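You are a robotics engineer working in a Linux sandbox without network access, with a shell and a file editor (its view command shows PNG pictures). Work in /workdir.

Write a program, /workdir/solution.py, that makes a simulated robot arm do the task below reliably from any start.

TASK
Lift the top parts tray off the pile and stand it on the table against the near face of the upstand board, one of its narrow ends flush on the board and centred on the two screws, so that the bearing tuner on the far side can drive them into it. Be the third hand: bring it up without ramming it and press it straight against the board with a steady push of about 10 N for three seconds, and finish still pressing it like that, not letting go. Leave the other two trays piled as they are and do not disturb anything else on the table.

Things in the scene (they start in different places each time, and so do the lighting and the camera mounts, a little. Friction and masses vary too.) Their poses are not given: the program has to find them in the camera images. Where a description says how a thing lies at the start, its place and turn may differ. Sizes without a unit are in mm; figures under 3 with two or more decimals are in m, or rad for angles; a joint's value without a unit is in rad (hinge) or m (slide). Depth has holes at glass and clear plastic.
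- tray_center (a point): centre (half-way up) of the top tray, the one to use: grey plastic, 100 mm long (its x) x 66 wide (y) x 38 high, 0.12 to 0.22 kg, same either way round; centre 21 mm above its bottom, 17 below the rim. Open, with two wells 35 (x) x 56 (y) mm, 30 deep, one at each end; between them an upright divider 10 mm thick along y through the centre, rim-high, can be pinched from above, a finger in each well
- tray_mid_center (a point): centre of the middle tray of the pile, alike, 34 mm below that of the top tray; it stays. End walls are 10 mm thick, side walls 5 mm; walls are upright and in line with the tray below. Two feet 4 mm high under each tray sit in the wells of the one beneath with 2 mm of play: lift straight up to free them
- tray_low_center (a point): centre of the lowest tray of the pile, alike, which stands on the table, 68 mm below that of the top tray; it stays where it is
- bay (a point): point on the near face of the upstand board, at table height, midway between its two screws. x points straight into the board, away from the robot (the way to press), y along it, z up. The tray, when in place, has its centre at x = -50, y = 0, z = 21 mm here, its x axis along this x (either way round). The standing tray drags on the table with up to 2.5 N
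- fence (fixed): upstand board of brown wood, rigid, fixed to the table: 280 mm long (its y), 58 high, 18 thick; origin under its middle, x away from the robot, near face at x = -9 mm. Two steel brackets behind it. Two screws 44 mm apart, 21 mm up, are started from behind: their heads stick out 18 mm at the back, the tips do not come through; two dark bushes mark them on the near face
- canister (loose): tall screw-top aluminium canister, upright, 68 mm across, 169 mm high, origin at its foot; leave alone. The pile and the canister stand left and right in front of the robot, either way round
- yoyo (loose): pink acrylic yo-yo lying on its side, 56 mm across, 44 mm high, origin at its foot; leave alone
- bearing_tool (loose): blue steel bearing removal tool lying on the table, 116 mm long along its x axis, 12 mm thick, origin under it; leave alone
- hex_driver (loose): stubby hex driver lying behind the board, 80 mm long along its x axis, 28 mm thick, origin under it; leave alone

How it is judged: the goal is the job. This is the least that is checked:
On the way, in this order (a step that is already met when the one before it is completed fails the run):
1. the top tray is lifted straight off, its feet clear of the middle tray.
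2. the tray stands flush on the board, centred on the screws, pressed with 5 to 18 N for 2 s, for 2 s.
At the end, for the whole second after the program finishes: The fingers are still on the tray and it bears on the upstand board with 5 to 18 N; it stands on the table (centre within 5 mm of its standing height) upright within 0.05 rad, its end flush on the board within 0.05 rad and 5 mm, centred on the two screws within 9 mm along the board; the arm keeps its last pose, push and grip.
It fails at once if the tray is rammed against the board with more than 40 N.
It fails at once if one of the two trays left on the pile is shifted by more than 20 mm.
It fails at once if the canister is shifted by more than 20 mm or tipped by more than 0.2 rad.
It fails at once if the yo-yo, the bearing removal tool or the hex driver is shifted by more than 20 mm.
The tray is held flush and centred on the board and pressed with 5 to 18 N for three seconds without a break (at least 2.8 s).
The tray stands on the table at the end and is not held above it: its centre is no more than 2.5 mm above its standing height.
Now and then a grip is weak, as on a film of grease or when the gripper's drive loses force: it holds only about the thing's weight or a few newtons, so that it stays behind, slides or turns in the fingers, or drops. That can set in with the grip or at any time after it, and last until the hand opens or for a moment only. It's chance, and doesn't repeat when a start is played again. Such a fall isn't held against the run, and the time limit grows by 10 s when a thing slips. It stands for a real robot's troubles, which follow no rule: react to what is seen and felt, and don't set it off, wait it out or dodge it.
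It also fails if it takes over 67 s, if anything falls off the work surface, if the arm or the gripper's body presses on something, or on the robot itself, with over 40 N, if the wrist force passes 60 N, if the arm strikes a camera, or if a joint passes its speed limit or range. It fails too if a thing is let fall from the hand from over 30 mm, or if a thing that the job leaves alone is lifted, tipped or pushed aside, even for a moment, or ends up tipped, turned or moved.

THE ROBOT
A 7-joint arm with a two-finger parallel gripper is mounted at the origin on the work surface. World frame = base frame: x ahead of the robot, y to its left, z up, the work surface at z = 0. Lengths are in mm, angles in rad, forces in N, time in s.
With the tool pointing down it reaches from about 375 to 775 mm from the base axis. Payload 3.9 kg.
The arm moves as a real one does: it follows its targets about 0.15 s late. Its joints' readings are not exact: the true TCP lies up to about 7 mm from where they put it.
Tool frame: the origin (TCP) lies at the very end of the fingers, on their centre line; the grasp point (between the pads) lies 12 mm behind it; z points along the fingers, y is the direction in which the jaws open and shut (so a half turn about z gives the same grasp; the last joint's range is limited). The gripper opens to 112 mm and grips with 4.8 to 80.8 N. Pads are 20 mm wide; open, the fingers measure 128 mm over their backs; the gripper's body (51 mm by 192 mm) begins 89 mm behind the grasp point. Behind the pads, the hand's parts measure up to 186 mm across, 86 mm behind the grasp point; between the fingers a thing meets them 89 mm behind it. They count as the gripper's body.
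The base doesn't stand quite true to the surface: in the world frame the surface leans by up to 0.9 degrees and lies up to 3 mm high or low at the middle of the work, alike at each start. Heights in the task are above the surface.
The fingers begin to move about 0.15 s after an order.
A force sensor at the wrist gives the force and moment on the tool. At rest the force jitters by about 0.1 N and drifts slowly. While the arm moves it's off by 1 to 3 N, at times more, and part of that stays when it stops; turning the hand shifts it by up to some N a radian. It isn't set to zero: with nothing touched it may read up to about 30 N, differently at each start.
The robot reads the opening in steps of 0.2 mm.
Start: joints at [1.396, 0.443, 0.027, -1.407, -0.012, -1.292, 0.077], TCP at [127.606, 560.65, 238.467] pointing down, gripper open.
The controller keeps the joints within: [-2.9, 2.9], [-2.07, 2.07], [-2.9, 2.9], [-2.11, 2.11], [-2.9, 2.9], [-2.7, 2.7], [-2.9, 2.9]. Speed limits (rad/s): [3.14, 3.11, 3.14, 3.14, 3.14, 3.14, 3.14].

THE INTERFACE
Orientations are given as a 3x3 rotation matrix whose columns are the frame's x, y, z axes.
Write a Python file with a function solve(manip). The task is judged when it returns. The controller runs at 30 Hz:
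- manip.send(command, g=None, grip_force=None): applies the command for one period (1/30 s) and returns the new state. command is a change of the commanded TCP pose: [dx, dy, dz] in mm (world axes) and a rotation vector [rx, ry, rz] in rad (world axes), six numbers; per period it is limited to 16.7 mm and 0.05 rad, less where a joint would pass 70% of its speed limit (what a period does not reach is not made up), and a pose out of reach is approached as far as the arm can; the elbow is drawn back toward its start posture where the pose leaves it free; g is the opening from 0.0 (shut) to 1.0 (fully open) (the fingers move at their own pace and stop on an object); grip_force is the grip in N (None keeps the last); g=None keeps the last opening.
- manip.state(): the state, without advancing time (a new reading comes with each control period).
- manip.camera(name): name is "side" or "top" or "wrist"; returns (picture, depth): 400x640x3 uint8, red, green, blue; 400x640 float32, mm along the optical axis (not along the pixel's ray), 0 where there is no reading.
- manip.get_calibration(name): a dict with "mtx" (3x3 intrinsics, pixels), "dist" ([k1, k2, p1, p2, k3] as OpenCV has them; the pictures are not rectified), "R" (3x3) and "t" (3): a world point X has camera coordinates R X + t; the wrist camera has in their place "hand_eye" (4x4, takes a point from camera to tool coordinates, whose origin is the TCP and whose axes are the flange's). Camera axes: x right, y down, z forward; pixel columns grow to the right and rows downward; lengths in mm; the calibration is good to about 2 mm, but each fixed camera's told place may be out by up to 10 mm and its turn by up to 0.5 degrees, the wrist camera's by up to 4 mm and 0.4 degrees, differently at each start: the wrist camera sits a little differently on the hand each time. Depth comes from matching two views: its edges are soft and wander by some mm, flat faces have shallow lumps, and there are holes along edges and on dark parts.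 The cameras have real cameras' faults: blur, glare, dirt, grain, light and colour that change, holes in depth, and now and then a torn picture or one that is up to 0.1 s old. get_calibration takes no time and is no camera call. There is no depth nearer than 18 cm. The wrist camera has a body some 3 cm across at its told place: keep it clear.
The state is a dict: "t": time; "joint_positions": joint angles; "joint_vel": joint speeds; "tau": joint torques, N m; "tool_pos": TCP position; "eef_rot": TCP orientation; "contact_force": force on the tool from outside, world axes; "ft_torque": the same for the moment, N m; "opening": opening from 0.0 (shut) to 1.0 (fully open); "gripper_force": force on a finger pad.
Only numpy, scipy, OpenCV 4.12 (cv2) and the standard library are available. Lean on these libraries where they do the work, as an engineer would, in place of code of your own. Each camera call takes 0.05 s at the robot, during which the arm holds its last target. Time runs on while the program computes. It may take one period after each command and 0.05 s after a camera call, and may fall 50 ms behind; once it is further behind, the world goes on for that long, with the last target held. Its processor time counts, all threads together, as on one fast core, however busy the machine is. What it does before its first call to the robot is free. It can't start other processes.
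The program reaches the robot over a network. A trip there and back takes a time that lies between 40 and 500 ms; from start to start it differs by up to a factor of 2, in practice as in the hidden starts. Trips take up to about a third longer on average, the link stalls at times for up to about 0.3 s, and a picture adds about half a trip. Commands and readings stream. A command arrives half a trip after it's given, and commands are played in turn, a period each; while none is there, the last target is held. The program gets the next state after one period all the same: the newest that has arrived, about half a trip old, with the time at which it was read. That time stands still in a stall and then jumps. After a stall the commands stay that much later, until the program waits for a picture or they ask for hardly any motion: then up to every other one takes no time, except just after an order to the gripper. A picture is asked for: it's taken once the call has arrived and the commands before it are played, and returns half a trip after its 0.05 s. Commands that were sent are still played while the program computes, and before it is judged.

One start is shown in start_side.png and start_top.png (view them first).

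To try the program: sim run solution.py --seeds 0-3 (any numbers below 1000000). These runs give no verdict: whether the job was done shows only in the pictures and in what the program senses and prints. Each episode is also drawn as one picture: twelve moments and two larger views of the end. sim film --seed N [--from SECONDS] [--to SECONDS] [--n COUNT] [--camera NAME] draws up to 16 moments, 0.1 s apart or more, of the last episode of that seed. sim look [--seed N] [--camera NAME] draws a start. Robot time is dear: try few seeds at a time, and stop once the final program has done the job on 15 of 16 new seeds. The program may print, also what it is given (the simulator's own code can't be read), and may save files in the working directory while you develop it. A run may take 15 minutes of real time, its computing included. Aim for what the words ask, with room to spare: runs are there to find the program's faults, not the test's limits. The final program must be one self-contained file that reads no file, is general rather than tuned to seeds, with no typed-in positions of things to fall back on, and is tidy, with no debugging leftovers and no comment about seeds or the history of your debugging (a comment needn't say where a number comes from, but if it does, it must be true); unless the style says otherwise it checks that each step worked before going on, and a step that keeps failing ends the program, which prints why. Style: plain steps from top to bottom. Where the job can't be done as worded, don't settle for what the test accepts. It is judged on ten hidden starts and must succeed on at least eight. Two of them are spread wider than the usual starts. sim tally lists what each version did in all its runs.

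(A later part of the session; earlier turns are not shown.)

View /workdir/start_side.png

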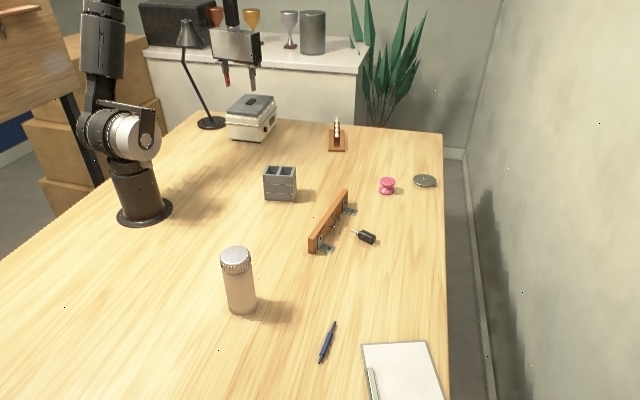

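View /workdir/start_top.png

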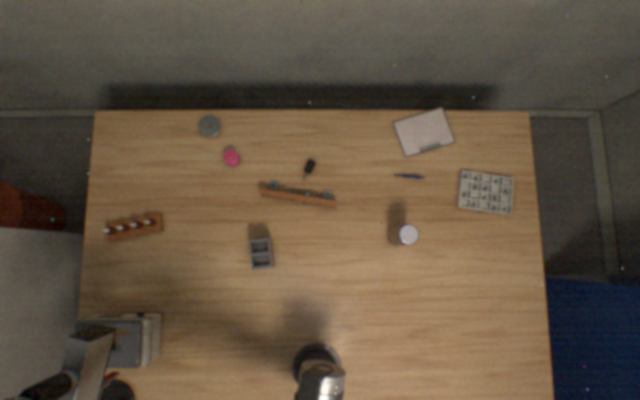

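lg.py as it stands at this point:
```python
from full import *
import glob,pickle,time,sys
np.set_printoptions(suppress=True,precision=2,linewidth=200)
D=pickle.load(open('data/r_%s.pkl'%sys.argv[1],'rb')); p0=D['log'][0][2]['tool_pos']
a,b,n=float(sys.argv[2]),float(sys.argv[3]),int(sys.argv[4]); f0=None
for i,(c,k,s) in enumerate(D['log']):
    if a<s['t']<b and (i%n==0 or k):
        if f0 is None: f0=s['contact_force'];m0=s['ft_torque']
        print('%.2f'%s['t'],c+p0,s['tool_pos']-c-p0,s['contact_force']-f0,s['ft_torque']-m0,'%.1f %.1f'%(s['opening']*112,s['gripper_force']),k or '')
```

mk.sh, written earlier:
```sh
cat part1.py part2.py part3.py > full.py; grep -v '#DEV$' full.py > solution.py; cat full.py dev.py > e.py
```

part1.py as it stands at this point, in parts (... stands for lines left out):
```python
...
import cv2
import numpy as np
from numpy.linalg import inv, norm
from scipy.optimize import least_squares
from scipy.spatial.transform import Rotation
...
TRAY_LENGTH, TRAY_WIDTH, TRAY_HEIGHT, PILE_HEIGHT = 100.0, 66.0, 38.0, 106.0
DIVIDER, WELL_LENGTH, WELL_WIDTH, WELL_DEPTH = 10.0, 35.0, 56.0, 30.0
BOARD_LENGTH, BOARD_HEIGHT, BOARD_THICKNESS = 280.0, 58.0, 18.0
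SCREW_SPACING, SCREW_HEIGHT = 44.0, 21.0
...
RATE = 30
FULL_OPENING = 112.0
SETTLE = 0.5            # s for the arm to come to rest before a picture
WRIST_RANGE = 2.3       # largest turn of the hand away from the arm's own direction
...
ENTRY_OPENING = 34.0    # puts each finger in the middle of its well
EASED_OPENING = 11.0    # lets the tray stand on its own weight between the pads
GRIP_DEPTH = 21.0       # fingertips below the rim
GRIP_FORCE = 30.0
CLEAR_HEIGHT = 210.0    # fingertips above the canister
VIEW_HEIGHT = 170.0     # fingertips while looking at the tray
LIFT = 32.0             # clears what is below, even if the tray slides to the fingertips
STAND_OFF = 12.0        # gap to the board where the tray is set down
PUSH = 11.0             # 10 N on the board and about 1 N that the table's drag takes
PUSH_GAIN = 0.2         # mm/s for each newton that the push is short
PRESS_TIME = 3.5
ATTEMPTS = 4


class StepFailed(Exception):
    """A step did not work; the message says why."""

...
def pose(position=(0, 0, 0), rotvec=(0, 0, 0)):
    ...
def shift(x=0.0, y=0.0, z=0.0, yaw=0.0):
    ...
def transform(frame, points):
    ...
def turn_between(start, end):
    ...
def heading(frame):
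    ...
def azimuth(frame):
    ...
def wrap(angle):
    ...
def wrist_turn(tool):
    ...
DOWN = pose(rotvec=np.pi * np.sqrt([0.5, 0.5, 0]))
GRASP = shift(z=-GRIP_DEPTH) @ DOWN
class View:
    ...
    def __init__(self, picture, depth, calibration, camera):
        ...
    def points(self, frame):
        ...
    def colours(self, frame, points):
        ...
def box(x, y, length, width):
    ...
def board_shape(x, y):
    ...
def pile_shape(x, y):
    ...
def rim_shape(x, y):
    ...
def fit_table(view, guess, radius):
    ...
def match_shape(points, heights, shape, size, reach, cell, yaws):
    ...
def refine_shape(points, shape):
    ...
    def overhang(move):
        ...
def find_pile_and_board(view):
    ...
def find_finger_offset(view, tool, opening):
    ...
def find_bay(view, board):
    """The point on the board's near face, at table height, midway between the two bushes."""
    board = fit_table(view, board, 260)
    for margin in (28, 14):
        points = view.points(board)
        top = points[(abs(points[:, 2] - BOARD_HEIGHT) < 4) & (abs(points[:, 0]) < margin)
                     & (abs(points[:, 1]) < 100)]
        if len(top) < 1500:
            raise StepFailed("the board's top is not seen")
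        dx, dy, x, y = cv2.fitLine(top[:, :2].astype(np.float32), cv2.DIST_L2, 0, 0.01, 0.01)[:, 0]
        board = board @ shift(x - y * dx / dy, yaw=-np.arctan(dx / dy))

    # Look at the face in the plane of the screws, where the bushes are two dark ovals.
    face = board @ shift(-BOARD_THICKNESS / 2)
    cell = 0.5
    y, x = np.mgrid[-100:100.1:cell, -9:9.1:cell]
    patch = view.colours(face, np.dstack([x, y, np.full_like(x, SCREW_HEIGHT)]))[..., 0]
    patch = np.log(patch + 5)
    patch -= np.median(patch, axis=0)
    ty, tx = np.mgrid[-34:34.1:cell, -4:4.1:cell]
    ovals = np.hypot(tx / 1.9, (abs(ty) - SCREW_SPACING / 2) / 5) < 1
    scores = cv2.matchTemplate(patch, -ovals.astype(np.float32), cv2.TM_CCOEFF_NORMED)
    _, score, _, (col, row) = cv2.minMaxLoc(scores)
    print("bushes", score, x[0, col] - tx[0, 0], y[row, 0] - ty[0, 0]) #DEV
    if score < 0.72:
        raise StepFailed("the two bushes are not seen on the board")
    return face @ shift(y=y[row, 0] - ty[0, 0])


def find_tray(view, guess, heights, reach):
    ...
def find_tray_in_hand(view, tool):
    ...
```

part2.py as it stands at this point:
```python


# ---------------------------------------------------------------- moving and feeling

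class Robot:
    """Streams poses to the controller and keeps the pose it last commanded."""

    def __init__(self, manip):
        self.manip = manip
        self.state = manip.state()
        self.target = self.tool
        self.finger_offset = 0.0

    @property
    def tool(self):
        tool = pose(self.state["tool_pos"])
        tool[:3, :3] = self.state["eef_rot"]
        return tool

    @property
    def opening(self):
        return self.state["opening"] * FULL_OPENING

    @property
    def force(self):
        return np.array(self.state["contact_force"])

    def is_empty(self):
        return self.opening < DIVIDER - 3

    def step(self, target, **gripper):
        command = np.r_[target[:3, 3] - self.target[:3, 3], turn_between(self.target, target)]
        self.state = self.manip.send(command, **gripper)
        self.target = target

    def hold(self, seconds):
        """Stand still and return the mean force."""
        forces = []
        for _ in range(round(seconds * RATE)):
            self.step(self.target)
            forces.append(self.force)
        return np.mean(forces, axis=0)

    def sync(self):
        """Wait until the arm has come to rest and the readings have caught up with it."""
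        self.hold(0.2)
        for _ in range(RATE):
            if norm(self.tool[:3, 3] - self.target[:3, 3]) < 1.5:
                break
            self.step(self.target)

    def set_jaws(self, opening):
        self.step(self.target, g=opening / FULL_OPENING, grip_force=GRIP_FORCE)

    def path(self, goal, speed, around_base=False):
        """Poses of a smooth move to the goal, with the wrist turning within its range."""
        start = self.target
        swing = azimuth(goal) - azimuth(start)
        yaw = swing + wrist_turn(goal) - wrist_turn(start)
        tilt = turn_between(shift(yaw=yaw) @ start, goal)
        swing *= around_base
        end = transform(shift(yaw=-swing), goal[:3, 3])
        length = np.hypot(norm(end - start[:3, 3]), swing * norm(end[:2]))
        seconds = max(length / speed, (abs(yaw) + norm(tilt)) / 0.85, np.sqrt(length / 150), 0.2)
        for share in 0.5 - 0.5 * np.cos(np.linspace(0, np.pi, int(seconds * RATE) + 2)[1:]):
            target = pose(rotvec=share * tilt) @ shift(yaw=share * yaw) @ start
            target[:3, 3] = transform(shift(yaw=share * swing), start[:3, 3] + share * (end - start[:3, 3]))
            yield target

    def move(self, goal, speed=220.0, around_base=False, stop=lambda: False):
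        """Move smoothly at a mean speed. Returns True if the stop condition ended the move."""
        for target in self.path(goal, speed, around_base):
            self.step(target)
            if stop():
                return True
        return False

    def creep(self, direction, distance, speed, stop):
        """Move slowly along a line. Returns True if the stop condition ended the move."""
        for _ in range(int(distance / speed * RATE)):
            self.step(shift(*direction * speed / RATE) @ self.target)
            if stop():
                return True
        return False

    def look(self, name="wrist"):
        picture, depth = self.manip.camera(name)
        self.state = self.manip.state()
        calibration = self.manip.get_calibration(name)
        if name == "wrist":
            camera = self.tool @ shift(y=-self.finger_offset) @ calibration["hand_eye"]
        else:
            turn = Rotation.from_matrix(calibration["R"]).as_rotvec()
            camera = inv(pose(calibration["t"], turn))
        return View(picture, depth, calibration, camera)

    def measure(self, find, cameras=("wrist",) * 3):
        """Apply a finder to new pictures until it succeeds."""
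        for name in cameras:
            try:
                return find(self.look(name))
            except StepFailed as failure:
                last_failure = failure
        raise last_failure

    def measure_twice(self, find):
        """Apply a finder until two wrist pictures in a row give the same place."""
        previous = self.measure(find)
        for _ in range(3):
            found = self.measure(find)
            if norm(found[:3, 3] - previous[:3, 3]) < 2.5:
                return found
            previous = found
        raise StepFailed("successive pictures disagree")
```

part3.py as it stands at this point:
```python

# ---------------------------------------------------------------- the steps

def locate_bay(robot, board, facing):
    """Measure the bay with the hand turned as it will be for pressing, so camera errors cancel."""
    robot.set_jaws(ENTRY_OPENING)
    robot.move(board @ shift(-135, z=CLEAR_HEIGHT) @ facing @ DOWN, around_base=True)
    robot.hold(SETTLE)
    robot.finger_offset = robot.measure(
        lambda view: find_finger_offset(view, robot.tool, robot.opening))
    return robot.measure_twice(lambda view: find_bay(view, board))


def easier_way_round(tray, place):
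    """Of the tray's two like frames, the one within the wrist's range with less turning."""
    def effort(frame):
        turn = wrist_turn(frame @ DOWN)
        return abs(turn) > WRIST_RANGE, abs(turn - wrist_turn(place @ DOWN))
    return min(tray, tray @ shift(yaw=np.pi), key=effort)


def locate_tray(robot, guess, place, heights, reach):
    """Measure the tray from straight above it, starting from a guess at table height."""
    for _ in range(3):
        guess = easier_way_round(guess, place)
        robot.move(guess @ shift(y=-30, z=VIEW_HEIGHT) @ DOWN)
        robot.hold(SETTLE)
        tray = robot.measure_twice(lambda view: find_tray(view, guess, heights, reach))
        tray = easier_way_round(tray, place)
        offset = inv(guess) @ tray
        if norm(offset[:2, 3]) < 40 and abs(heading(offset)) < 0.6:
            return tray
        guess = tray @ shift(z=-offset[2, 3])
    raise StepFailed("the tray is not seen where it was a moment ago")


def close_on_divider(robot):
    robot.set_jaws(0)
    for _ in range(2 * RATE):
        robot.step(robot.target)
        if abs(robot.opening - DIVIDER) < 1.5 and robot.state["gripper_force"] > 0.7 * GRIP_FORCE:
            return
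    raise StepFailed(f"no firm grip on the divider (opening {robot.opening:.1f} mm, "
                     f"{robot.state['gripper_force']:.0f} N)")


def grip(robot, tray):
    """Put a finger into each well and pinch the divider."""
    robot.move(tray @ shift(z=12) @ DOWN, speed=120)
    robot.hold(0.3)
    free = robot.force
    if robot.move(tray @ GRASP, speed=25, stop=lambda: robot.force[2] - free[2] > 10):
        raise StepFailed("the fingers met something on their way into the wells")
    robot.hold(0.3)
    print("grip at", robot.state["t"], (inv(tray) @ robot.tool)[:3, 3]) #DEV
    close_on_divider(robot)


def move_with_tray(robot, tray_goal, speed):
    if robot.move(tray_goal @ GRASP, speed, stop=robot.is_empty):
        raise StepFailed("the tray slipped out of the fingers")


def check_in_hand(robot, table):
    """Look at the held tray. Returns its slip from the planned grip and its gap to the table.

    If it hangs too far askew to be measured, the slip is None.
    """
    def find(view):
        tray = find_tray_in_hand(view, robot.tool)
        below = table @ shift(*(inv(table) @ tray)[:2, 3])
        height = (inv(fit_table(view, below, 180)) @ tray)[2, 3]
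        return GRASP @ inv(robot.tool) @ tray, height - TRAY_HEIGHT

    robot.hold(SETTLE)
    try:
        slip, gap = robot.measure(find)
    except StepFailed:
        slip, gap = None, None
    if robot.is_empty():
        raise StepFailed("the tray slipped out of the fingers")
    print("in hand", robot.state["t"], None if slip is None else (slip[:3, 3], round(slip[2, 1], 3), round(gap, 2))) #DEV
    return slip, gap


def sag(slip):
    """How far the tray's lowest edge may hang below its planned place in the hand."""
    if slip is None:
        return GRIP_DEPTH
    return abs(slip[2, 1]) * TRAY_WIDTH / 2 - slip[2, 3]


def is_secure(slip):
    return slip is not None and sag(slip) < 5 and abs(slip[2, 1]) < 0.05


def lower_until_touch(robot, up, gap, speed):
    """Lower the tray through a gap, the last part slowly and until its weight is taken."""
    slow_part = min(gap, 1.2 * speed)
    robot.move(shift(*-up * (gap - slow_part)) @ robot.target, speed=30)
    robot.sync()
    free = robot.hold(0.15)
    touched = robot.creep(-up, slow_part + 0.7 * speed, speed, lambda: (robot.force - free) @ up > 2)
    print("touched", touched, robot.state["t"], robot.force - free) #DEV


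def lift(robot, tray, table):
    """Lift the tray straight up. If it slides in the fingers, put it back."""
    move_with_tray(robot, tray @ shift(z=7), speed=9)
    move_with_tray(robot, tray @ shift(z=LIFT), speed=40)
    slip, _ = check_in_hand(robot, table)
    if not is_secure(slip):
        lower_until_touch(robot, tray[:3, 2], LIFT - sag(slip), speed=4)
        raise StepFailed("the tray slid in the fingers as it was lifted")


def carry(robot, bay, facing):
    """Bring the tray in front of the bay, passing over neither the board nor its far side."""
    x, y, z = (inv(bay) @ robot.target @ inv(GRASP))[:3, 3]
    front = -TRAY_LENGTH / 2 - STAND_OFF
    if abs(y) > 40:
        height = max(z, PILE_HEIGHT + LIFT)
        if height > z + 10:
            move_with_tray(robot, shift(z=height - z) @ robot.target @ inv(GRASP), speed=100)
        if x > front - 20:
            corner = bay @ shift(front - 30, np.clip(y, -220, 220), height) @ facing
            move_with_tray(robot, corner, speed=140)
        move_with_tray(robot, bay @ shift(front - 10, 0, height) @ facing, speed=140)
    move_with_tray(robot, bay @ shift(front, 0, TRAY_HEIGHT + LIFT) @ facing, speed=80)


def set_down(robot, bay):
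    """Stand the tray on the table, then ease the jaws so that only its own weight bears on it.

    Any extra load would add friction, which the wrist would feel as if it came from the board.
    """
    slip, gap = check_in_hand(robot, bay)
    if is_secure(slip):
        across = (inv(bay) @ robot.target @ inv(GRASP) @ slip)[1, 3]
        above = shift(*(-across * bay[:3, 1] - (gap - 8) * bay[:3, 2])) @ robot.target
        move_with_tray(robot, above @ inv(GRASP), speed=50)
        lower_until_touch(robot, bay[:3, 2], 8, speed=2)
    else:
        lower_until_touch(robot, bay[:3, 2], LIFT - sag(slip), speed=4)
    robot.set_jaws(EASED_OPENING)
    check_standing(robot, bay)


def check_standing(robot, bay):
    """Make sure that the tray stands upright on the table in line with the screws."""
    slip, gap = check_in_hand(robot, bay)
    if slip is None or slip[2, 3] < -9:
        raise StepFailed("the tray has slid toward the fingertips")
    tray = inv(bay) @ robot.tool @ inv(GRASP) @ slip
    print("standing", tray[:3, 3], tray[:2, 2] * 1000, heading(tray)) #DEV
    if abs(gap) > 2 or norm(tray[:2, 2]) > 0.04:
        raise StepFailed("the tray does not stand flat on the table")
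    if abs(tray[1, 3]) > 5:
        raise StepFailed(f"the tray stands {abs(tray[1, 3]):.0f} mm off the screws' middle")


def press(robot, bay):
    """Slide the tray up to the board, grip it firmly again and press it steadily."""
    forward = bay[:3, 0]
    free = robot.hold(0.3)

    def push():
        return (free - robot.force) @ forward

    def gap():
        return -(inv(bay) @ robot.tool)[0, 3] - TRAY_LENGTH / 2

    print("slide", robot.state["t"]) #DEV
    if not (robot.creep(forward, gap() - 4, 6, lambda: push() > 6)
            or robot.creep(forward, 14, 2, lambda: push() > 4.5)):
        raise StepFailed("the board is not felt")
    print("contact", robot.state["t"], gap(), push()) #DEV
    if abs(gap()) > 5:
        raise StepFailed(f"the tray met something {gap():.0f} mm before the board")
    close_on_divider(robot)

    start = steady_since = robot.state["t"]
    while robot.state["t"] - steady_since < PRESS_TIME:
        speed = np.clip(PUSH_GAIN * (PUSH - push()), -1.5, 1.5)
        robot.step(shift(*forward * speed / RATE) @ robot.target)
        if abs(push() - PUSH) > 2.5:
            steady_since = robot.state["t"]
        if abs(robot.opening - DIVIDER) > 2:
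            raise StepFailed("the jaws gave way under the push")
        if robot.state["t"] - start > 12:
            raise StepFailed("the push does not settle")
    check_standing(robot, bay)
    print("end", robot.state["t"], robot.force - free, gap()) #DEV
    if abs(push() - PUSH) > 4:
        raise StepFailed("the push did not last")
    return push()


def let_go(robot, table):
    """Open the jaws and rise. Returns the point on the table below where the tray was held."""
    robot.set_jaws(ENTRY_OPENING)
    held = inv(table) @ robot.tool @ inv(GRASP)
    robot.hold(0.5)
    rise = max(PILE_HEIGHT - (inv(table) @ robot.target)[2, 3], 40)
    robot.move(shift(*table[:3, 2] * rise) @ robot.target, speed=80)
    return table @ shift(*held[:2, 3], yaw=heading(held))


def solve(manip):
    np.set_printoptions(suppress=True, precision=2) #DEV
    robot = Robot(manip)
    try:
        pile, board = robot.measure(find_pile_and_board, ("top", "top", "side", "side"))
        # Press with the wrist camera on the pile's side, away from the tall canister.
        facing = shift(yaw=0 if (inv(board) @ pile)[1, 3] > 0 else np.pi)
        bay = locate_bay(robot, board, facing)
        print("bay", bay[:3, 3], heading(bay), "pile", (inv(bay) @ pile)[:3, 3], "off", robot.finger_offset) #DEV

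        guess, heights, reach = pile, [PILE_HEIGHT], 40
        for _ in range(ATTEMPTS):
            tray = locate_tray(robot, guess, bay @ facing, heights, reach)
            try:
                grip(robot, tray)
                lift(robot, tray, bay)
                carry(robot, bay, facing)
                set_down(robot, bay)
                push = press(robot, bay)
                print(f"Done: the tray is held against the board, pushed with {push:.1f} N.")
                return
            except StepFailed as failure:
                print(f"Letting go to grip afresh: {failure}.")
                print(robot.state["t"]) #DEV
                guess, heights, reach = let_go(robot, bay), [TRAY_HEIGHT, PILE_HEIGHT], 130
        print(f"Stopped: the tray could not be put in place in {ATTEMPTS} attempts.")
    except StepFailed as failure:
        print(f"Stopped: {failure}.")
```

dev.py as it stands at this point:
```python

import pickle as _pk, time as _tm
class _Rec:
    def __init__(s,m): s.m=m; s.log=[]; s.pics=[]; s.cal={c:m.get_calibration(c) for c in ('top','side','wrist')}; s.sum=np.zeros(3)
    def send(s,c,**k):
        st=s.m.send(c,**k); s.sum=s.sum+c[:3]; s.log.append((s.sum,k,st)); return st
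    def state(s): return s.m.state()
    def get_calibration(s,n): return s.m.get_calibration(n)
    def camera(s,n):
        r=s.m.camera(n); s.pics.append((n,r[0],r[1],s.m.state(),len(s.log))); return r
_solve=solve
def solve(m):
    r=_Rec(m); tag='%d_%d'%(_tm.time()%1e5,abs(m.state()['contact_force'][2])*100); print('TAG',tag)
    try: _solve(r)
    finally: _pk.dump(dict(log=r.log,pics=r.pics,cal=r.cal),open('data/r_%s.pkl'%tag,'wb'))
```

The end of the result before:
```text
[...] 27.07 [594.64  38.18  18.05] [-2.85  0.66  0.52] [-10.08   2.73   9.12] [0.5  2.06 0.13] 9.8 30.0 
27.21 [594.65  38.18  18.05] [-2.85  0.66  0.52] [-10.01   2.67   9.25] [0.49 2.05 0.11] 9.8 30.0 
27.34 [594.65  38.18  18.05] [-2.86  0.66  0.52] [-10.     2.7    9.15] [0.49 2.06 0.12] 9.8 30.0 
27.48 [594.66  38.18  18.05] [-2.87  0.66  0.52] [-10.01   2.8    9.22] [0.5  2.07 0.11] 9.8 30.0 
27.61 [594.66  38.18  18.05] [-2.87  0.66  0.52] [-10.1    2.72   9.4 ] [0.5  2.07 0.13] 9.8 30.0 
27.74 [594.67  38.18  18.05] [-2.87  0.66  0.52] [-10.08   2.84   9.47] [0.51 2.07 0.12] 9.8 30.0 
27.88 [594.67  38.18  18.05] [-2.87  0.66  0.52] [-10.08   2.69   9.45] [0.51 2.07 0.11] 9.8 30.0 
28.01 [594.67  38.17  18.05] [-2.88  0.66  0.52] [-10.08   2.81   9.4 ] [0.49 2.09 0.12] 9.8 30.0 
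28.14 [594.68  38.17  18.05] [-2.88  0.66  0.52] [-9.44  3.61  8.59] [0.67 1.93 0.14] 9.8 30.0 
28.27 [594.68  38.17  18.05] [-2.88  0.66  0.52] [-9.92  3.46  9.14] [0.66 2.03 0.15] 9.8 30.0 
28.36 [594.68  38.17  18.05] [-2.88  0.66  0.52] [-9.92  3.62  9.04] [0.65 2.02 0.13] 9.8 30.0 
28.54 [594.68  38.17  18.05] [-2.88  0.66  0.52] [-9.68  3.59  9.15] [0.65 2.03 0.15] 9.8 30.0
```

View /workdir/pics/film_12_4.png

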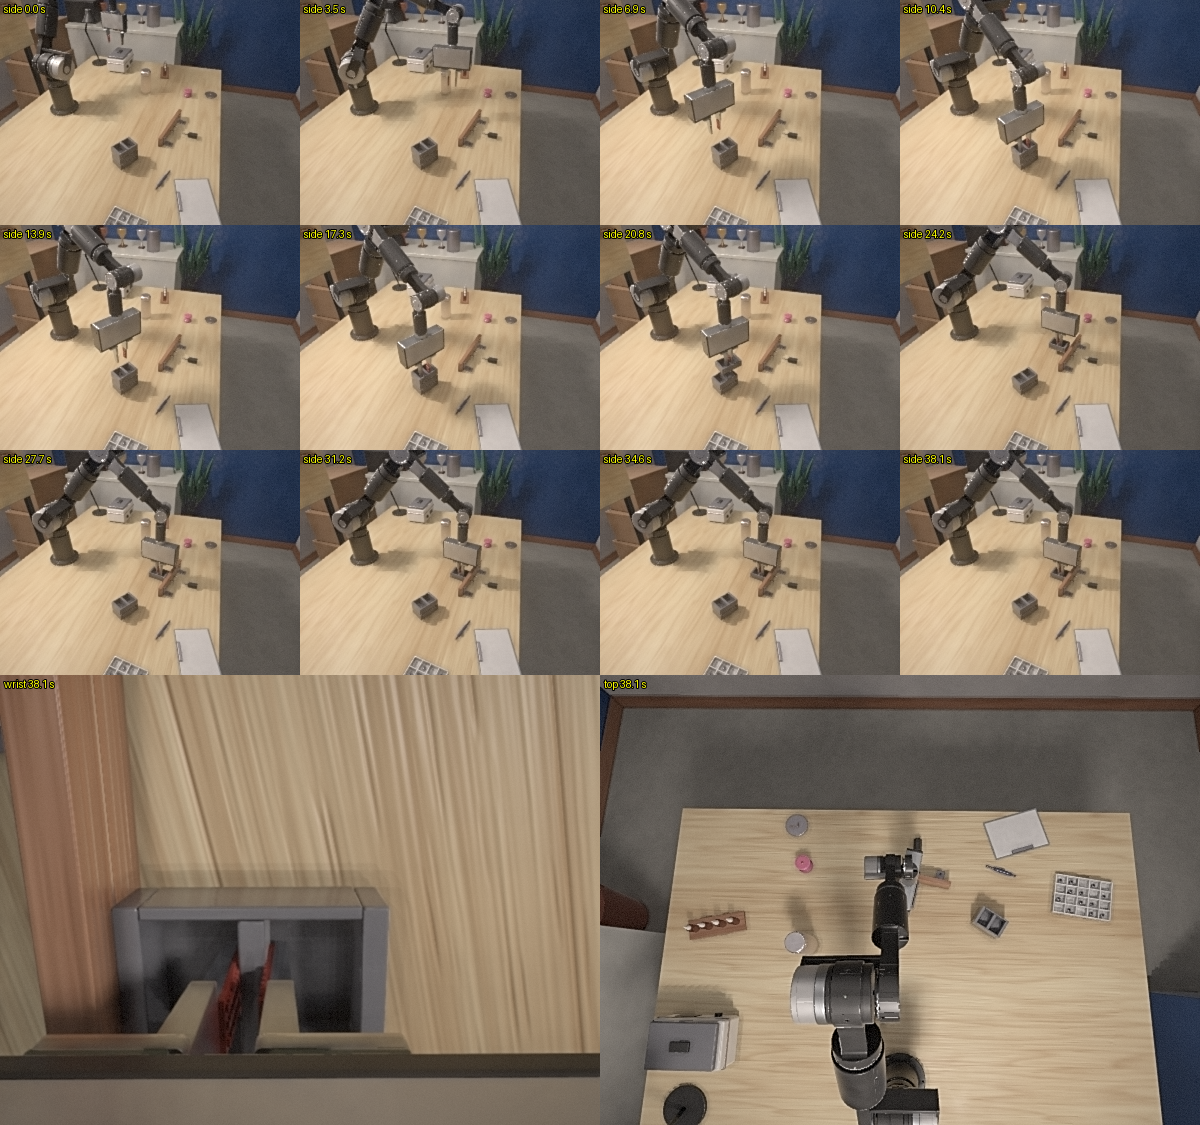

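```bash
cd /workdir; python3 lg.py 14343130 10.1 12.6 3;  python3 lg.py 14343131 19 35 6
```

```text
10.17 [ 460.39 -195.73   81.04] [-0.39  0.47 -0.73] [0. 0. 0.] [0. 0. 0.] 34.0 0.0 
10.26 [ 460.39 -195.73   81.04] [-0.55  0.49 -1.11] [-0.06 -0.28 -0.06] [-0.01 -0.   -0.  ] 29.8 0.0 
10.37 [ 460.39 -195.73   81.04] [-0.73  0.51 -1.56] [-0.05 -0.08  0.04] [-0.02 -0.01  0.  ] 17.4 0.0 
10.46 [ 460.39 -195.73   81.07] [-0.7   0.51 -1.58] [ 0.2  -0.24 -1.36] [-0.07 -0.09 -0.01] 9.8 30.0 
10.56 [ 460.38 -195.73   81.51] [-0.67  0.63 -1.44] [-0.08  0.01 -2.05] [-0.01 -0.    0.01] 9.8 30.0 
10.66 [ 460.37 -195.73   82.41] [-0.43  0.56 -1.65] [ 0.31  0.31 -2.14] [-0.01 -0.02 -0.01] 9.8 30.0 
10.76 [ 460.35 -195.73   83.63] [-0.03  0.4  -2.35] [ 0.16  0.17 -2.21] [-0.01 -0.03  0.  ] 9.8 30.0 
10.86 [ 460.32 -195.73   85.  ] [ 0.33  0.26 -3.11] [-0.24  0.01 -1.84] [ 0.01 -0.01  0.  ] 9.8 30.0 
10.97 [ 460.3  -195.73   86.29] [ 0.91  0.01 -3.44] [-0.03  0.1  -2.11] [ 0.   -0.01 -0.01] 9.8 30.0 
11.07 [ 460.29 -195.74   87.32] [ 1.4  -0.22 -3.35] [ 0.27 -0.32 -1.88] [-0.02 -0.08 -0.  ] 9.8 30.0 
11.16 [ 460.28 -195.74   87.92] [ 0.57  0.1  -2.87] [-0.05  0.31 -1.63] [0.   0.   0.01] 10.0 18.5 
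11.27 [ 460.27 -195.74   88.21] [-0.18  0.39 -1.95] [-0.02  0.09 -1.98] [-0.    0.01  0.02] 9.8 30.0 
11.37 [ 460.23 -195.74   90.67] [-0.59  0.55 -3.49] [-0.09 -0.2  -1.95] [-0.01 -0.    0.  ] 9.8 30.0 
11.46 [ 460.15 -195.74   95.52] [-0.67  0.62 -7.74] [-0.28  0.03 -1.94] [ 0.   -0.02  0.01] 9.8 30.0 
11.56 [ 460.06 -195.75  101.57] [ -0.77   0.7  -13.26] [ 0.   -0.07 -2.28] [-0.01 -0.04 -0.01] 9.8 30.0 
11.67 [ 459.96 -195.75  107.37] [ -1.47   0.97 -17.08] [-0.13 -0.01 -2.76] [ 0.03  0.02 -0.01] 9.8 30.0 
11.77 [ 459.9  -195.75  111.53] [ -0.8    0.71 -16.51] [ 0.07  0.24 -1.89] [-0.01 -0.03 -0.01] 9.8 30.0 
11.87 [ 459.87 -195.75  113.04] [ -0.22   0.49 -11.91] [ 0.27 -0.19 -1.94] [ 0.   -0.01 -0.  ] 9.8 30.0 
11.97 [ 459.87 -195.75  113.04] [ 0.09  0.37 -6.  ] [ 0.08  0.35 -1.49] [ 0.01 -0.01  0.  ] 9.8 30.0 
12.07 [ 459.87 -195.75  113.04] [ 0.26  0.3  -1.63] [ 0.23 -0.01 -1.96] [ 0.01 -0.01 -0.01] 9.8 30.0 
12.17 [ 459.87 -195.75  113.04] [0.28 0.29 0.3 ] [ 0.04  0.49 -2.25] [-0.01 -0.01 -0.  ] 9.8 30.0 
12.26 [ 459.87 -195.75  113.04] [0.14 0.35 0.57] [-0.04 -0.05 -2.01] [-0.   -0.    0.02] 9.8 30.0 
12.37 [ 459.87 -195.75  113.04] [0.2  0.32 0.56] [-0.07  0.14 -2.25] [ 0.01 -0.01 -0.  ] 9.8 30.0 
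19.13 [629.68 141.69  30.06] [ 0.54 -0.29 17.7 ] [0. 0. 0.] [0. 0. 0.] 9.8 30.0 
19.33 [629.8  141.9   22.03] [ 0.16 -0.23 14.55] [-0.11 -0.   -0.37] [-0.01  0.02 -0.  ] 9.8 30.0 
19.53 [629.9  141.93  16.71] [-0.43 -0.    7.71] [-0.06 -0.06 -1.28] [-0.01  0.02  0.01] 9.8 30.0 
19.73 [629.91 141.93  16.43] [0.31 0.18 3.66] [-0.33  0.09 -0.59] [ 0.02  0.01 -0.01] 9.8 30.0 
19.93 [629.91 141.93  16.43] [0.12 0.07 0.73] [-0.17  0.09 -0.66] [-0.01  0.01  0.02] 9.8 30.0 
20.13 [629.91 141.93  16.1 ] [0.19 0.1  1.05] [-0.27  0.17 -0.55] [0.01 0.01 0.  ] 9.8 30.0 
20.33 [629.92 141.94  15.7 ] [0.07 0.26 1.44] [-0.19  0.25 -0.8 ] [-0.01  0.01 -0.  ] 9.8 30.0 
20.53 [629.93 141.94  15.3 ] [0.14 0.32 1.19] [-0.02  0.11 -0.49] [0.   0.01 0.01] 9.8 30.0 
20.73 [629.94 141.94  14.9 ] [0.06 0.31 1.04] [-0.09 -0.16 -0.19] [-0.02  0.01  0.01] 9.8 30.0 
20.93 [629.94 141.94  14.5 ] [0.14 0.33 1.19] [-0.07 -0.16 -0.45] [-0.01  0.02 -0.  ] 9.8 30.0 
21.12 [629.95 141.95  14.1 ] [0.19 0.35 1.28] [-0.09 -0.15 -0.53] [-0.01  0.01  0.01] 9.8 30.0 
21.33 [629.96 141.95  13.7 ] [0.25 0.34 1.39] [-0.14  0.17  1.52] [0.03 0.1  0.  ] 9.8 30.0 
21.37 [629.96 141.95  13.7 ] [0.26 0.34 1.38] [-0.    0.15  1.81] [0.04 0.13 0.01] 9.8 30.0 {'g': 0.09821428571428571, 'grip_force': 30.0}
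21.53 [629.96 141.95  13.7 ] [0.29 0.31 1.32] [-1.01  0.09  5.51] [0.09 0.35 0.01] 9.8 30.0 
21.73 [629.96 141.95  13.7 ] [0.6  0.41 0.83] [0.01 0.06 1.71] [-0.01 -0.    0.  ] 10.8 0.0 
22.20 [629.96 141.95  13.7 ] [-0.1   0.52  0.23] [-0.15  0.09  1.61] [-0.01  0.   -0.  ] 11.0 0.0 
22.39 [629.96 141.95  13.7 ] [-0.04  0.08  0.28] [0.03 0.15 1.54] [-0.02  0.03  0.  ] 11.0 0.0 
22.59 [630.93 142.17  13.72] [-1.01 -0.14  0.26] [-0.1   0.22  1.68] [-0.02  0.01  0.01] 11.0 0.0 
22.80 [632.1  142.44  13.75] [-2.18 -0.41  0.23] [-0.23  0.32  1.47] [-0.    0.01  0.01] 11.0 0.0 
22.99 [633.27 142.7   13.77] [-3.09 -0.61 -0.39] [-0.19  0.39  1.55] [-0.03  0.02 -0.01] 11.0 0.0 
23.20 [634.44 142.97  13.79] [-2.4  -0.41  0.06] [-0.4   0.49  0.91] [-0.03  0.12  0.02] 11.0 0.3 
23.40 [635.61 143.24  13.82] [-1.96 -0.26  0.46] [-0.61 -0.03  0.77] [-0.04  0.13 -0.01] 11.0 0.3 
23.59 [636.78 143.5   13.84] [-1.9  -0.22  0.62] [-0.72  0.37  0.97] [-0.02  0.12 -0.01] 11.0 0.3 
23.80 [637.82 143.74  13.86] [-1.73  0.46  0.67] [-0.42 -0.29  0.89] [-0.09  0.09  0.  ] 11.0 0.2 
24.00 [638.21 143.83  13.87] [-1.04  1.38  0.66] [-0.73  0.33  1.6 ] [-0.11  0.15 -0.  ] 11.0 0.4 
24.18 [638.6  143.92  13.88] [-0.87  1.63  0.66] [-1.14 -0.14  1.91] [-0.11  0.18  0.01] 11.0 0.4 
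24.40 [638.99 144.01  13.89] [-0.55  0.99  0.62] [-0.8   0.77  1.15] [0.08 0.15 0.01] 11.0 0.2 
24.60 [639.38 144.09  13.9 ] [-0.49  0.36  0.59] [-0.89  0.78  1.04] [0.07 0.13 0.01] 11.0 0.2 
24.80 [639.77 144.18  13.9 ] [-0.45 -0.04  0.61] [-0.82  0.65  1.05] [ 0.02  0.16 -0.01] 11.0 0.3 
25.00 [640.16 144.27  13.91] [-0.44 -0.14  0.61] [-0.45 -0.2   0.98] [-0.09  0.13  0.01] 11.0 0.3 
25.20 [640.55 144.36  13.92] [-0.44  0.27  0.61] [-0.56  0.34  1.3 ] [-0.03  0.15  0.01] 11.0 0.3 
25.40 [640.94 144.45  13.93] [-0.47  0.26  0.61] [-0.68  0.27  1.25] [-0.04  0.13  0.01] 11.0 0.3 
25.59 [641.33 144.54  13.94] [-0.62  0.23  0.6 ] [-1.25  0.4   1.41] [-0.03  0.26  0.  ] 11.0 0.5 
25.80 [641.72 144.63  13.95] [-0.96  0.12  0.58] [-2.36 -0.09  2.28] [-0.13  0.54  0.03] 11.0 1.2 
26.00 [642.11 144.72  13.95] [-1.29 -0.02  0.56] [-4.76 -0.33  4.52] [-0.18  1.08  0.01] 11.0 2.4 
26.03 [642.11 144.72  13.95] [-1.29 -0.02  0.55] [-5.35 -0.46  4.89] [-0.16  1.18  0.03] 11.0 2.7 {'g': 0.0, 'grip_force': 30.0}
26.20 [642.11 144.72  13.95] [-1.29 -0.02  0.54] [-6.4  -0.28  5.42] [-0.16  1.41  0.02] 11.0 3.2 
26.40 [642.15 144.72  13.95] [-1.89 -0.17  0.52] [-6.84 -0.32  5.77] [-0.18  1.48  0.08] 9.8 30.0 
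26.60 [642.31 144.76  13.96] [-2.06 -0.21  0.52] [-6.94 -0.48  5.55] [-0.2   1.46  0.05] 9.8 30.0 
26.80 [642.47 144.8   13.96] [-2.22 -0.24  0.51] [-7.08 -0.65  5.62] [-0.21  1.47  0.07] 9.8 30.0 
27.00 [642.6  144.83  13.96] [-2.33 -0.27  0.51] [-8.23 -1.    4.65] [-0.27  1.79  0.06] 9.8 30.0 
27.20 [642.68 144.85  13.97] [-2.43 -0.29  0.5 ] [-9.5  -0.64  7.73] [-0.19  1.99  0.07] 9.8 30.0 
27.40 [642.74 144.86  13.97] [-2.49 -0.31  0.5 ] [-9.66 -0.5   7.79] [-0.16  2.04  0.07] 9.8 30.0 
27.60 [642.79 144.87  13.97] [-2.54 -0.32  0.5 ] [-9.97 -0.57  7.92] [-0.17  2.07  0.07] 9.8 30.0 
27.80 [642.83 144.88  13.97] [-2.58 -0.33  0.5 ] [-10.15  -0.44   7.78] [-0.14  2.1   0.06] 9.8 30.0 
28.00 [642.87 144.89  13.97] [-2.63 -0.34  0.49] [-10.38  -0.51   8.25] [-0.15  2.12  0.06] 9.8 30.0 
28.19 [642.91 144.9   13.97] [-2.66 -0.35  0.49] [-10.29  -0.28   8.19] [-0.14  2.15  0.09] 9.8 30.0 
28.35 [642.95 144.91  13.97] [-2.7  -0.36  0.49] [-10.42  -0.34   8.28] [-0.13  2.15  0.08] 9.8 30.0 
28.58 [642.97 144.91  13.97] [-2.73 -0.37  0.49] [-10.4   -0.47   8.1 ] [-0.13  2.18  0.08] 9.8 30.0 
28.80 [643.   144.92  13.97] [-2.76 -0.37  0.49] [-10.56  -1.65   8.62] [-0.37  2.15  0.06] 9.8 30.0 
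28.99 [643.02 144.92  13.97] [-2.78 -0.37  0.49] [-10.45  -1.61   8.49] [-0.38  2.15  0.04] 9.8 30.0 
29.20 [643.05 144.93  13.97] [-2.8  -0.38  0.49] [-10.36  -1.65   8.69] [-0.36  2.15  0.05] 9.8 30.0 
29.40 [643.07 144.93  13.97] [-2.83 -0.38  0.49] [-10.43  -1.59   8.41] [-0.36  2.15  0.04] 9.8 30.0 
29.60 [643.16 144.95  13.98] [-2.91 -0.39  0.05] [-7.57 -1.49  3.12] [-0.36  1.56  0.05] 10.0 17.6 
29.80 [643.29 144.98  13.98] [-3.04 -0.42 -0.13] [-7.68 -1.63  2.91] [-0.36  1.55  0.05] 10.0 17.5 
30.00 [643.4  145.01  13.98] [-3.15 -0.45 -0.25] [-8.38 -1.67  2.72] [-0.4   1.71  0.05] 10.0 17.5 
30.20 [643.47 145.02  13.98] [-3.22 -0.47 -0.31] [-10.    -2.03   3.59] [-0.44  1.98  0.05] 9.8 30.0 
30.40 [643.49 145.03  13.98] [-3.24 -0.47 -0.3 ] [-10.09  -1.91   3.07] [-0.46  2.03  0.06] 9.8 30.0 
30.60 [643.54 145.04  13.98] [-3.29 -0.48 -0.28] [-9.4  -1.73  1.74] [-0.43  1.9   0.06] 9.8 30.0 
30.80 [643.59 145.05  13.98] [-3.34 -0.49 -0.29] [-9.94 -1.32  2.36] [-0.36  1.98  0.06] 9.8 30.0 
30.99 [643.63 145.06  13.98] [-3.38 -0.5  -0.28] [-9.94 -1.52  1.91] [-0.34  2.    0.07] 9.8 30.0 
31.20 [643.67 145.07  13.99] [-3.43 -0.51 -0.27] [-9.88 -1.22  1.68] [-0.36  2.    0.07] 9.8 30.0 
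31.40 [643.7  145.08  13.99] [-3.46 -0.51 -0.26] [-10.06  -1.43   1.2 ] [-0.36  2.02  0.07] 9.8 30.0 
31.59 [643.72 145.08  13.99] [-3.48 -0.53 -0.31] [-11.13  -1.13   5.15] [-0.3   2.21  0.07] 9.8 30.0 
31.78 [643.71 145.08  13.99] [-3.47 -0.52 -0.31] [-11.18  -0.98   5.15] [-0.31  2.2   0.08] 9.8 30.0 
32.00 [643.7  145.08  13.99] [-3.47 -0.52 -0.31] [-11.19  -1.27   5.13] [-0.31  2.2   0.06] 9.8 30.0 
32.18 [643.7  145.08  13.99] [-3.46 -0.52 -0.31] [-11.23  -1.19   5.11] [-0.31  2.21  0.08] 9.8 30.0 
32.40 [643.69 145.07  13.99] [-3.45 -0.52 -0.31] [-11.3   -1.32   5.06] [-0.32  2.21  0.08] 9.8 30.0 
32.60 [643.68 145.07  13.99] [-3.44 -0.52 -0.31] [-11.3   -1.28   4.93] [-0.3   2.2   0.08] 9.8 30.0 
32.80 [643.66 145.07  13.99] [-3.43 -0.51 -0.31] [-11.35  -1.2    5.17] [-0.31  2.21  0.07] 9.8 30.0 
33.00 [643.65 145.07  13.99] [-3.41 -0.51 -0.31] [-11.37  -1.29   5.21] [-0.31  2.21  0.07] 9.8 30.0 
33.19 [643.64 145.06  13.99] [-3.4  -0.51 -0.31] [-11.29  -1.2    5.05] [-0.31  2.19  0.08] 9.8 30.0 
33.40 [643.63 145.06  13.98] [-3.39 -0.5  -0.31] [-11.56  -1.26   5.22] [-0.32  2.21  0.08] 9.8 30.0 
33.60 [643.62 145.06  13.98] [-3.39 -0.5  -0.31] [-11.44  -1.28   5.11] [-0.31  2.19  0.1 ] 9.8 30.0 
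33.80 [643.62 145.06  13.98] [-3.39 -0.5  -0.31] [-11.23  -1.26   5.19] [-0.3   2.19  0.08] 9.8 30.0
```

```bash
cd /workdir; python3 - <<'E'
def sub(s,a,b):
    assert s.count(a)==1,(a,s.count(a)); return s.replace(a,b)
def between(s,a,b,new):
    i=s.index(a); j=s.index(b,i); return s[:i]+new+s[j:]
s=open('part1.py').read()
s=sub(s,"PRESS_TIME =","PUSH_SLOPE = 0.35       # a level push makes this arm bear down too; aiming upward cancels that\nPRESS_TIME =")
s=sub(s,"np.mgrid[-100:100.1:cell, -9:9.1:cell]","np.mgrid[-70:70.1:cell, -9:9.1:cell]")
s=sub(s,"score < 0.72","score < 0.66")
open('part1.py','w').write(s)
s=open('part2.py').read()
s=sub(s,'''    def step(self''','''    def grips_firmly(self):
        return abs(self.opening - DIVIDER) < 1.5 and self.state["gripper_force"] > 0.8 * GRIP_FORCE

    def step(self''')
s=sub(s,'''        calibration = self.manip.get''','''        if norm(self.tool[:3, 3] - self.target[:3, 3]) > 8:
            self.target = self.tool     # the controller stopped short of a pose out of reach
        calibration = self.manip.get''')
open('part2.py','w').write(s)
s=open('part3.py').read()
s=between(s,"    robot.move(board @ shift(-135","\n\ndef easier",'''    for x, y in ((-135, 0), (-160, 25)):
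        robot.move(board @ shift(x, y, CLEAR_HEIGHT) @ facing @ DOWN, around_base=True)
        robot.hold(SETTLE)
        try:
            robot.finger_offset = robot.measure(
                lambda view: find_finger_offset(view, robot.tool, robot.opening) + robot.finger_offset)
            return robot.measure_twice(lambda view: find_bay(view, board))
        except StepFailed as failure:
            last_failure = failure
    raise last_failure
''')
s=sub(s,'''abs(robot.opening - DIVIDER) < 1.5 and robot.state["gripper_force"] > 0.7 * GRIP_FORCE:''','robot.grips_firmly():')
s=between(s,"def lower_until_touch","def carry",'''def lower_until_touch(robot, up, least_gap, most_gap, speed):
    """Lower the tray briskly while it is surely clear, then slowly until its weight is taken."""
    brisk = max(least_gap - 2.5, 0)
    move_with_tray(robot, shift(*-up * brisk) @ robot.target @ inv(GRASP), speed=30)
    robot.sync()
    free = robot.hold(0.15)
    touched = ( #DEV
    robot.creep(-up, most_gap + 2.5 - brisk, speed, lambda: (robot.force - free) @ up > 2)
    ); print("touched", touched, robot.state["t"], robot.force - free) #DEV


def lift(robot, tray, table):
    """Lift the tray straight up. If the grip does not hold it well, put it back."""
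    move_with_tray(robot, tray @ shift(z=7), speed=9)
    move_with_tray(robot, tray @ shift(z=LIFT), speed=40)
    slip, _ = check_in_hand(robot, table)
    if not (is_secure(slip) and robot.grips_firmly()):
        lower_until_touch(robot, tray[:3, 2], LIFT - sag(slip) - 2, LIFT, speed=4)
        raise StepFailed("the grip did not hold as the tray was lifted")


''')
s=between(s,"    if is_secure(slip):\n        across","    robot.set_jaws(EASED",'''    up = bay[:3, 2]
    if is_secure(slip) and abs(gap - LIFT) < 9:
        across = (inv(bay) @ robot.target @ inv(GRASP) @ slip)[1, 3]
        above = shift(*(-across * bay[:3, 1] - (gap - 8) * up)) @ robot.target
        move_with_tray(robot, above @ inv(GRASP), speed=50)
        lower_until_touch(robot, up, 8, 8, speed=2)
    else:
        lower_until_touch(robot, up, LIFT - sag(slip) - 3, LIFT + 2, speed=4)
''')
s=sub(s,'''    forward = bay[:3, 0]
''','''    forward = bay[:3, 0]
    aim = forward + PUSH_SLOPE * bay[:3, 2]
''')
s=sub(s,"robot.creep(forward, 14, 2","robot.creep(aim, 12, 2")
s=sub(s,"shift(*forward * speed / RATE)","shift(*aim * speed / RATE)")
open('part3.py','w').write(s)
s=open('dev.py').read()
s=sub(s,"    try: _solve(r)\n","    try:\n        _solve(r)\n        if AFTER: _after()\n")
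s+='''
AFTER=True; _G={}
_lt=locate_tray
def locate_tray(robot,*a):
    t=_lt(robot,*a); _G.setdefault('tray',t); _G['robot']=robot; return t
_pr=press
def press(robot,bay):
    _G['bay']=bay
    v=robot.look(); t=find_tray_in_hand(v,robot.tool)
    best=[]
    cell=.25; y,x=np.mgrid[-45:45.1:cell,-6:6.1:cell]
    patch=np.log(v.colours(bay,np.dstack([x,y,np.full_like(x,21+(inv(bay)@t)[2,3]-38)]))[...,0]+5); patch-=np.median(patch,axis=0)
    ty,tx=np.mgrid[-30:30.1:cell,-2.5:2.6:cell]
    sc=cv2.matchTemplate(patch,-(np.hypot(tx/1.5,(abs(ty)-22)/5)<1).astype(np.float32),cv2.TM_CCOEFF_NORMED)
    _,s,_,(c,r)=cv2.minMaxLoc(sc); print('CHECK tray - bushes %.1f (score %.2f)'%((inv(bay)@t)[1,3]-(y[r,0]-ty[0,0]),s))
    return _pr(robot,bay)
def _after():
    r=_G['robot']; f=r.hold(.1); g=r.hold(1.0); g=r.hold(.1); print('CHECK drift',g-f)
    let_go(r,_G['bay']); t=_G['tray']; r.move(shift(z=70)@r.target)
    u=_lt(r,t@shift(z=-106),t,[72],40); d=inv(t)@u; print('CHECK pile',d[:3,3],heading(d))
'''
open('dev.py','w').write(s)
E
sh mk.sh; sim run e.py --seeds 5-8 | grep -v "inhand n"
```

```text
seed 5: ran (37.61 s, 0.4 s of it while the program computed)
  peaks (forces smoothed over 0.04 s; joint_speed as a share of its limit): {'wrist_N': 14.24, 'joint_speed': 0.24}
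  printed:
    TAG 14507_197
    coarse 0.8509359359741211 0.8223797082901001
    bushes 0.8733027577400208 1.0 9.5
    bushes 0.8752650618553162 1.5 9.5
    bay [662.46 125.34  -1.9 ] -0.10568031709478642 pile [-299.84   53.32   -3.36] off 0.7172127773759436
    tray 106.0 0.7744288444519043
    tray 106.0 0.7683343291282654
    grip at 8.7667 [  0.11   0.2  -20.38]
    in hand 11.375 (array([ 0.  , -0.91, -0.05]), np.float64(-0.002), np.float64(100.62))
    in hand 14.6167 (array([ 0.  , -0.84, -0.12]), np.float64(-0.001), np.float64(31.5))
    touched False 18.2833 [-0.02  0.02  0.31]
    in hand 19.0917 (array([-0.  , -0.88,  0.58]), np.float64(0.0), np.float64(0.03))
    standing [-61.83   0.28  37.29] [-0.26 -1.45] -5.048062107042644e-05
    CHECK tray - bushes 0.4 (score 0.68)
    slide 19.55
    contact 24.35 -1.3131418794654337 4.974580568067279
    in hand 30.3333 (array([ 0.  , -0.44, -1.08]), np.float64(-0.003), np.float64(0.32))
    standing [-49.11   0.71  37.59] [8.08 3.11] 0.0005329276327362515
    end 30.3333 [-9.97  0.93 -0.83] -0.7300028563490741
    Done: the tray is held against the board, pushed with 10.0 N.
    CHECK drift [-0.17 -0.29  0.  ]
    tray 72 0.7128534913063049
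    tray 72 0.7196636199951172
    CHECK pile [ -0.24   0.05 -34.55] 0.0014090824783483979
seed 6: ran (39.52 s, 0.47 s of it while the program computed)
  peaks (forces smoothed over 0.04 s; joint_speed as a share of its limit): {'wrist_N': 16.34, 'joint_speed': 0.49}
  printed:
    TAG 14507_125
    coarse 0.7720246315002441 0.8091648817062378
    bushes 0.8639498353004456 1.5 5.5
    bushes 0.8496867418289185 1.0 5.5
    bay [611.38  76.03   3.13] -0.05822546076917821 pile [-200.28  317.82   -6.1 ] off 1.0669967986636915
    tray 106.0 0.7497506141662598
    tray 106.0 0.7754019498825073
    tray 106.0 0.756342887878418
    grip at 9.5667 [ -0.17   0.31 -20.33]
    in hand 12.2 (array([-0.  , -1.1 , -0.25]), np.float64(-0.001), np.float64(100.06))
    in hand 16.4 (array([ 0.  , -1.02, -0.28]), np.float64(0.002), np.float64(33.37))
    touched True 19.3333 [-0.15  0.37  2.16]
    in hand 20.15 (array([ 0.  , -1.02,  0.65]), np.float64(-0.001), np.float64(0.05))
    standing [-61.78   0.3   36.96] [-0.52 -0.19] -6.889958074285432e-05
    CHECK tray - bushes -7.8 (score 0.31)
    slide 20.7917
    contact 26.3167 -2.3225683565107147 4.6116312600827
    in hand 31.975 (array([ 0.  , -0.24, -1.97]), np.float64(-0.001), np.float64(0.28))
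    standing [-48.06   0.38  37.12] [9.03 1.5 ] -0.001720557691056686
    end 31.975 [-10.5    1.85  -1.03] -1.7637845263196823
    Done: the tray is held against the board, pushed with 10.6 N.
    CHECK drift [-0.12 -0.07  0.07]
    tray 72 0.750320315361023
    tray 72 0.7151275873184204
    CHECK pile [ -0.49   0.06 -33.98] -0.0015650177654257828
seed 7: ran (40.91 s, 0.39 s of it while the program computed)
  peaks (forces smoothed over 0.04 s; joint_speed as a share of its limit): {'wrist_N': 10.58, 'joint_speed': 0.24}
  printed:
    TAG 14507_87
    coarse 0.7888301610946655 0.8207943439483643
    bushes 0.8145039081573486 1.0 7.5
    bushes 0.8003368973731995 1.0 8.0
    bay [666.38 149.2    0.03] -0.13188530481860927 pile [-201.5  -545.45   -0.19] off -1.0727090439613607
    tray 106.0 0.7399827837944031
    tray 106.0 0.7458810210227966
    grip at 10.7667 [  0.17  -0.34 -20.64]
    in hand 13.6 (array([0.  , 0.27, 1.16]), np.float64(-0.002), np.float64(102.11))
    in hand 19.2167 (array([0.  , 0.15, 1.16]), np.float64(0.0), np.float64(34.06))
    touched True 21.725 [-0.8  -0.52  2.12]
    in hand 22.4417 (array([0.  , 0.45, 1.71]), np.float64(-0.005), np.float64(-0.06))
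    standing [-61.48   0.29  38.1 ] [-1.05 -4.35] 3.14154966320787
    CHECK tray - bushes 0.3 (score 0.47)
    slide 22.9167
    contact 27.2583 -0.13794859574113616 4.867349274750631
    in hand 32.5333 (array([-0.  ,  0.68, -0.15]), np.float64(-0.004), np.float64(0.05))
    standing [-50.3   -0.75  37.89] [ 6.86 -0.6 ] 3.141511930664083
    end 32.5333 [-10.58   2.     0.04] 0.4411808219925888
    Done: the tray is held against the board, pushed with 10.7 N.
    CHECK drift [-0.02  0.03 -0.09]
    tray 72 0.757057785987854
    tray 72 0.7203065752983093
    CHECK pile [ -0.27  -0.09 -34.57] -0.0034005064525802404
seed 8: ran (38.83 s, 0.39 s of it while the program computed)
  peaks (forces smoothed over 0.04 s; joint_speed as a share of its limit): {'wrist_N': 11.47, 'joint_speed': 0.32}
  printed:
    TAG 14507_725
    coarse 0.6865619421005249 0.8033440113067627
    bushes 0.8757680058479309 1.0 1.0
    bushes 0.8713011145591736 1.0 1.0
    bay [554.47  40.1   -0.94] 0.14726265992927293 pile [ 30.56 339.08  -3.21] off -1.459909601724915
    tray 106.0 0.7729741334915161
    tray 106.0 0.7692157626152039
    grip at 9.7167 [  0.16   0.33 -20.27]
    in hand 12.475 (array([ 0.  , -1.01, -0.59]), np.float64(-0.001), np.float64(100.12))
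    in hand 16.9833 (array([-0.  , -1.02, -0.52]), np.float64(-0.001), np.float64(32.63))
    touched True 19.7167 [-0.22  0.16  2.02]
    in hand 20.5 (array([ 0.  , -0.83,  0.12]), np.float64(-0.0), np.float64(0.11))
    standing [-61.85   0.44  37.51] [-0.09 -1.23] -0.00012731802711008348
    CHECK tray - bushes 2.0 (score 0.33)
    slide 21.0417
    contact 25.3417 -0.10078302021008767 4.891052122025913
    in hand 31.2667 (array([ 0.  , -0.66, -1.61]), np.float64(-0.001), np.float64(0.51))
    standing [-50.31   0.67  37.8 ] [ 9.52 -0.82] -0.0007855041352478009
    end 31.2667 [-10.32  -1.24  -3.89] 0.4908759153160531
    Done: the tray is held against the board, pushed with 10.5 N.
    CHECK drift [-0.72 -0.07  0.35]
    tray 72 0.7318201661109924
    tray 72 0.7527897953987122
    CHECK pile [ -0.32   0.15 -34.11] 0.002267122313962315
seed 5 drawn, picture: /workdir/pics/film_16_5.png
seed 6 drawn, picture: /workdir/pics/film_16_6.png
seed 7 drawn, picture: /workdir/pics/film_16_7.png
seed 8 drawn, picture: /workdir/pics/film_16_8.png
4 run
```

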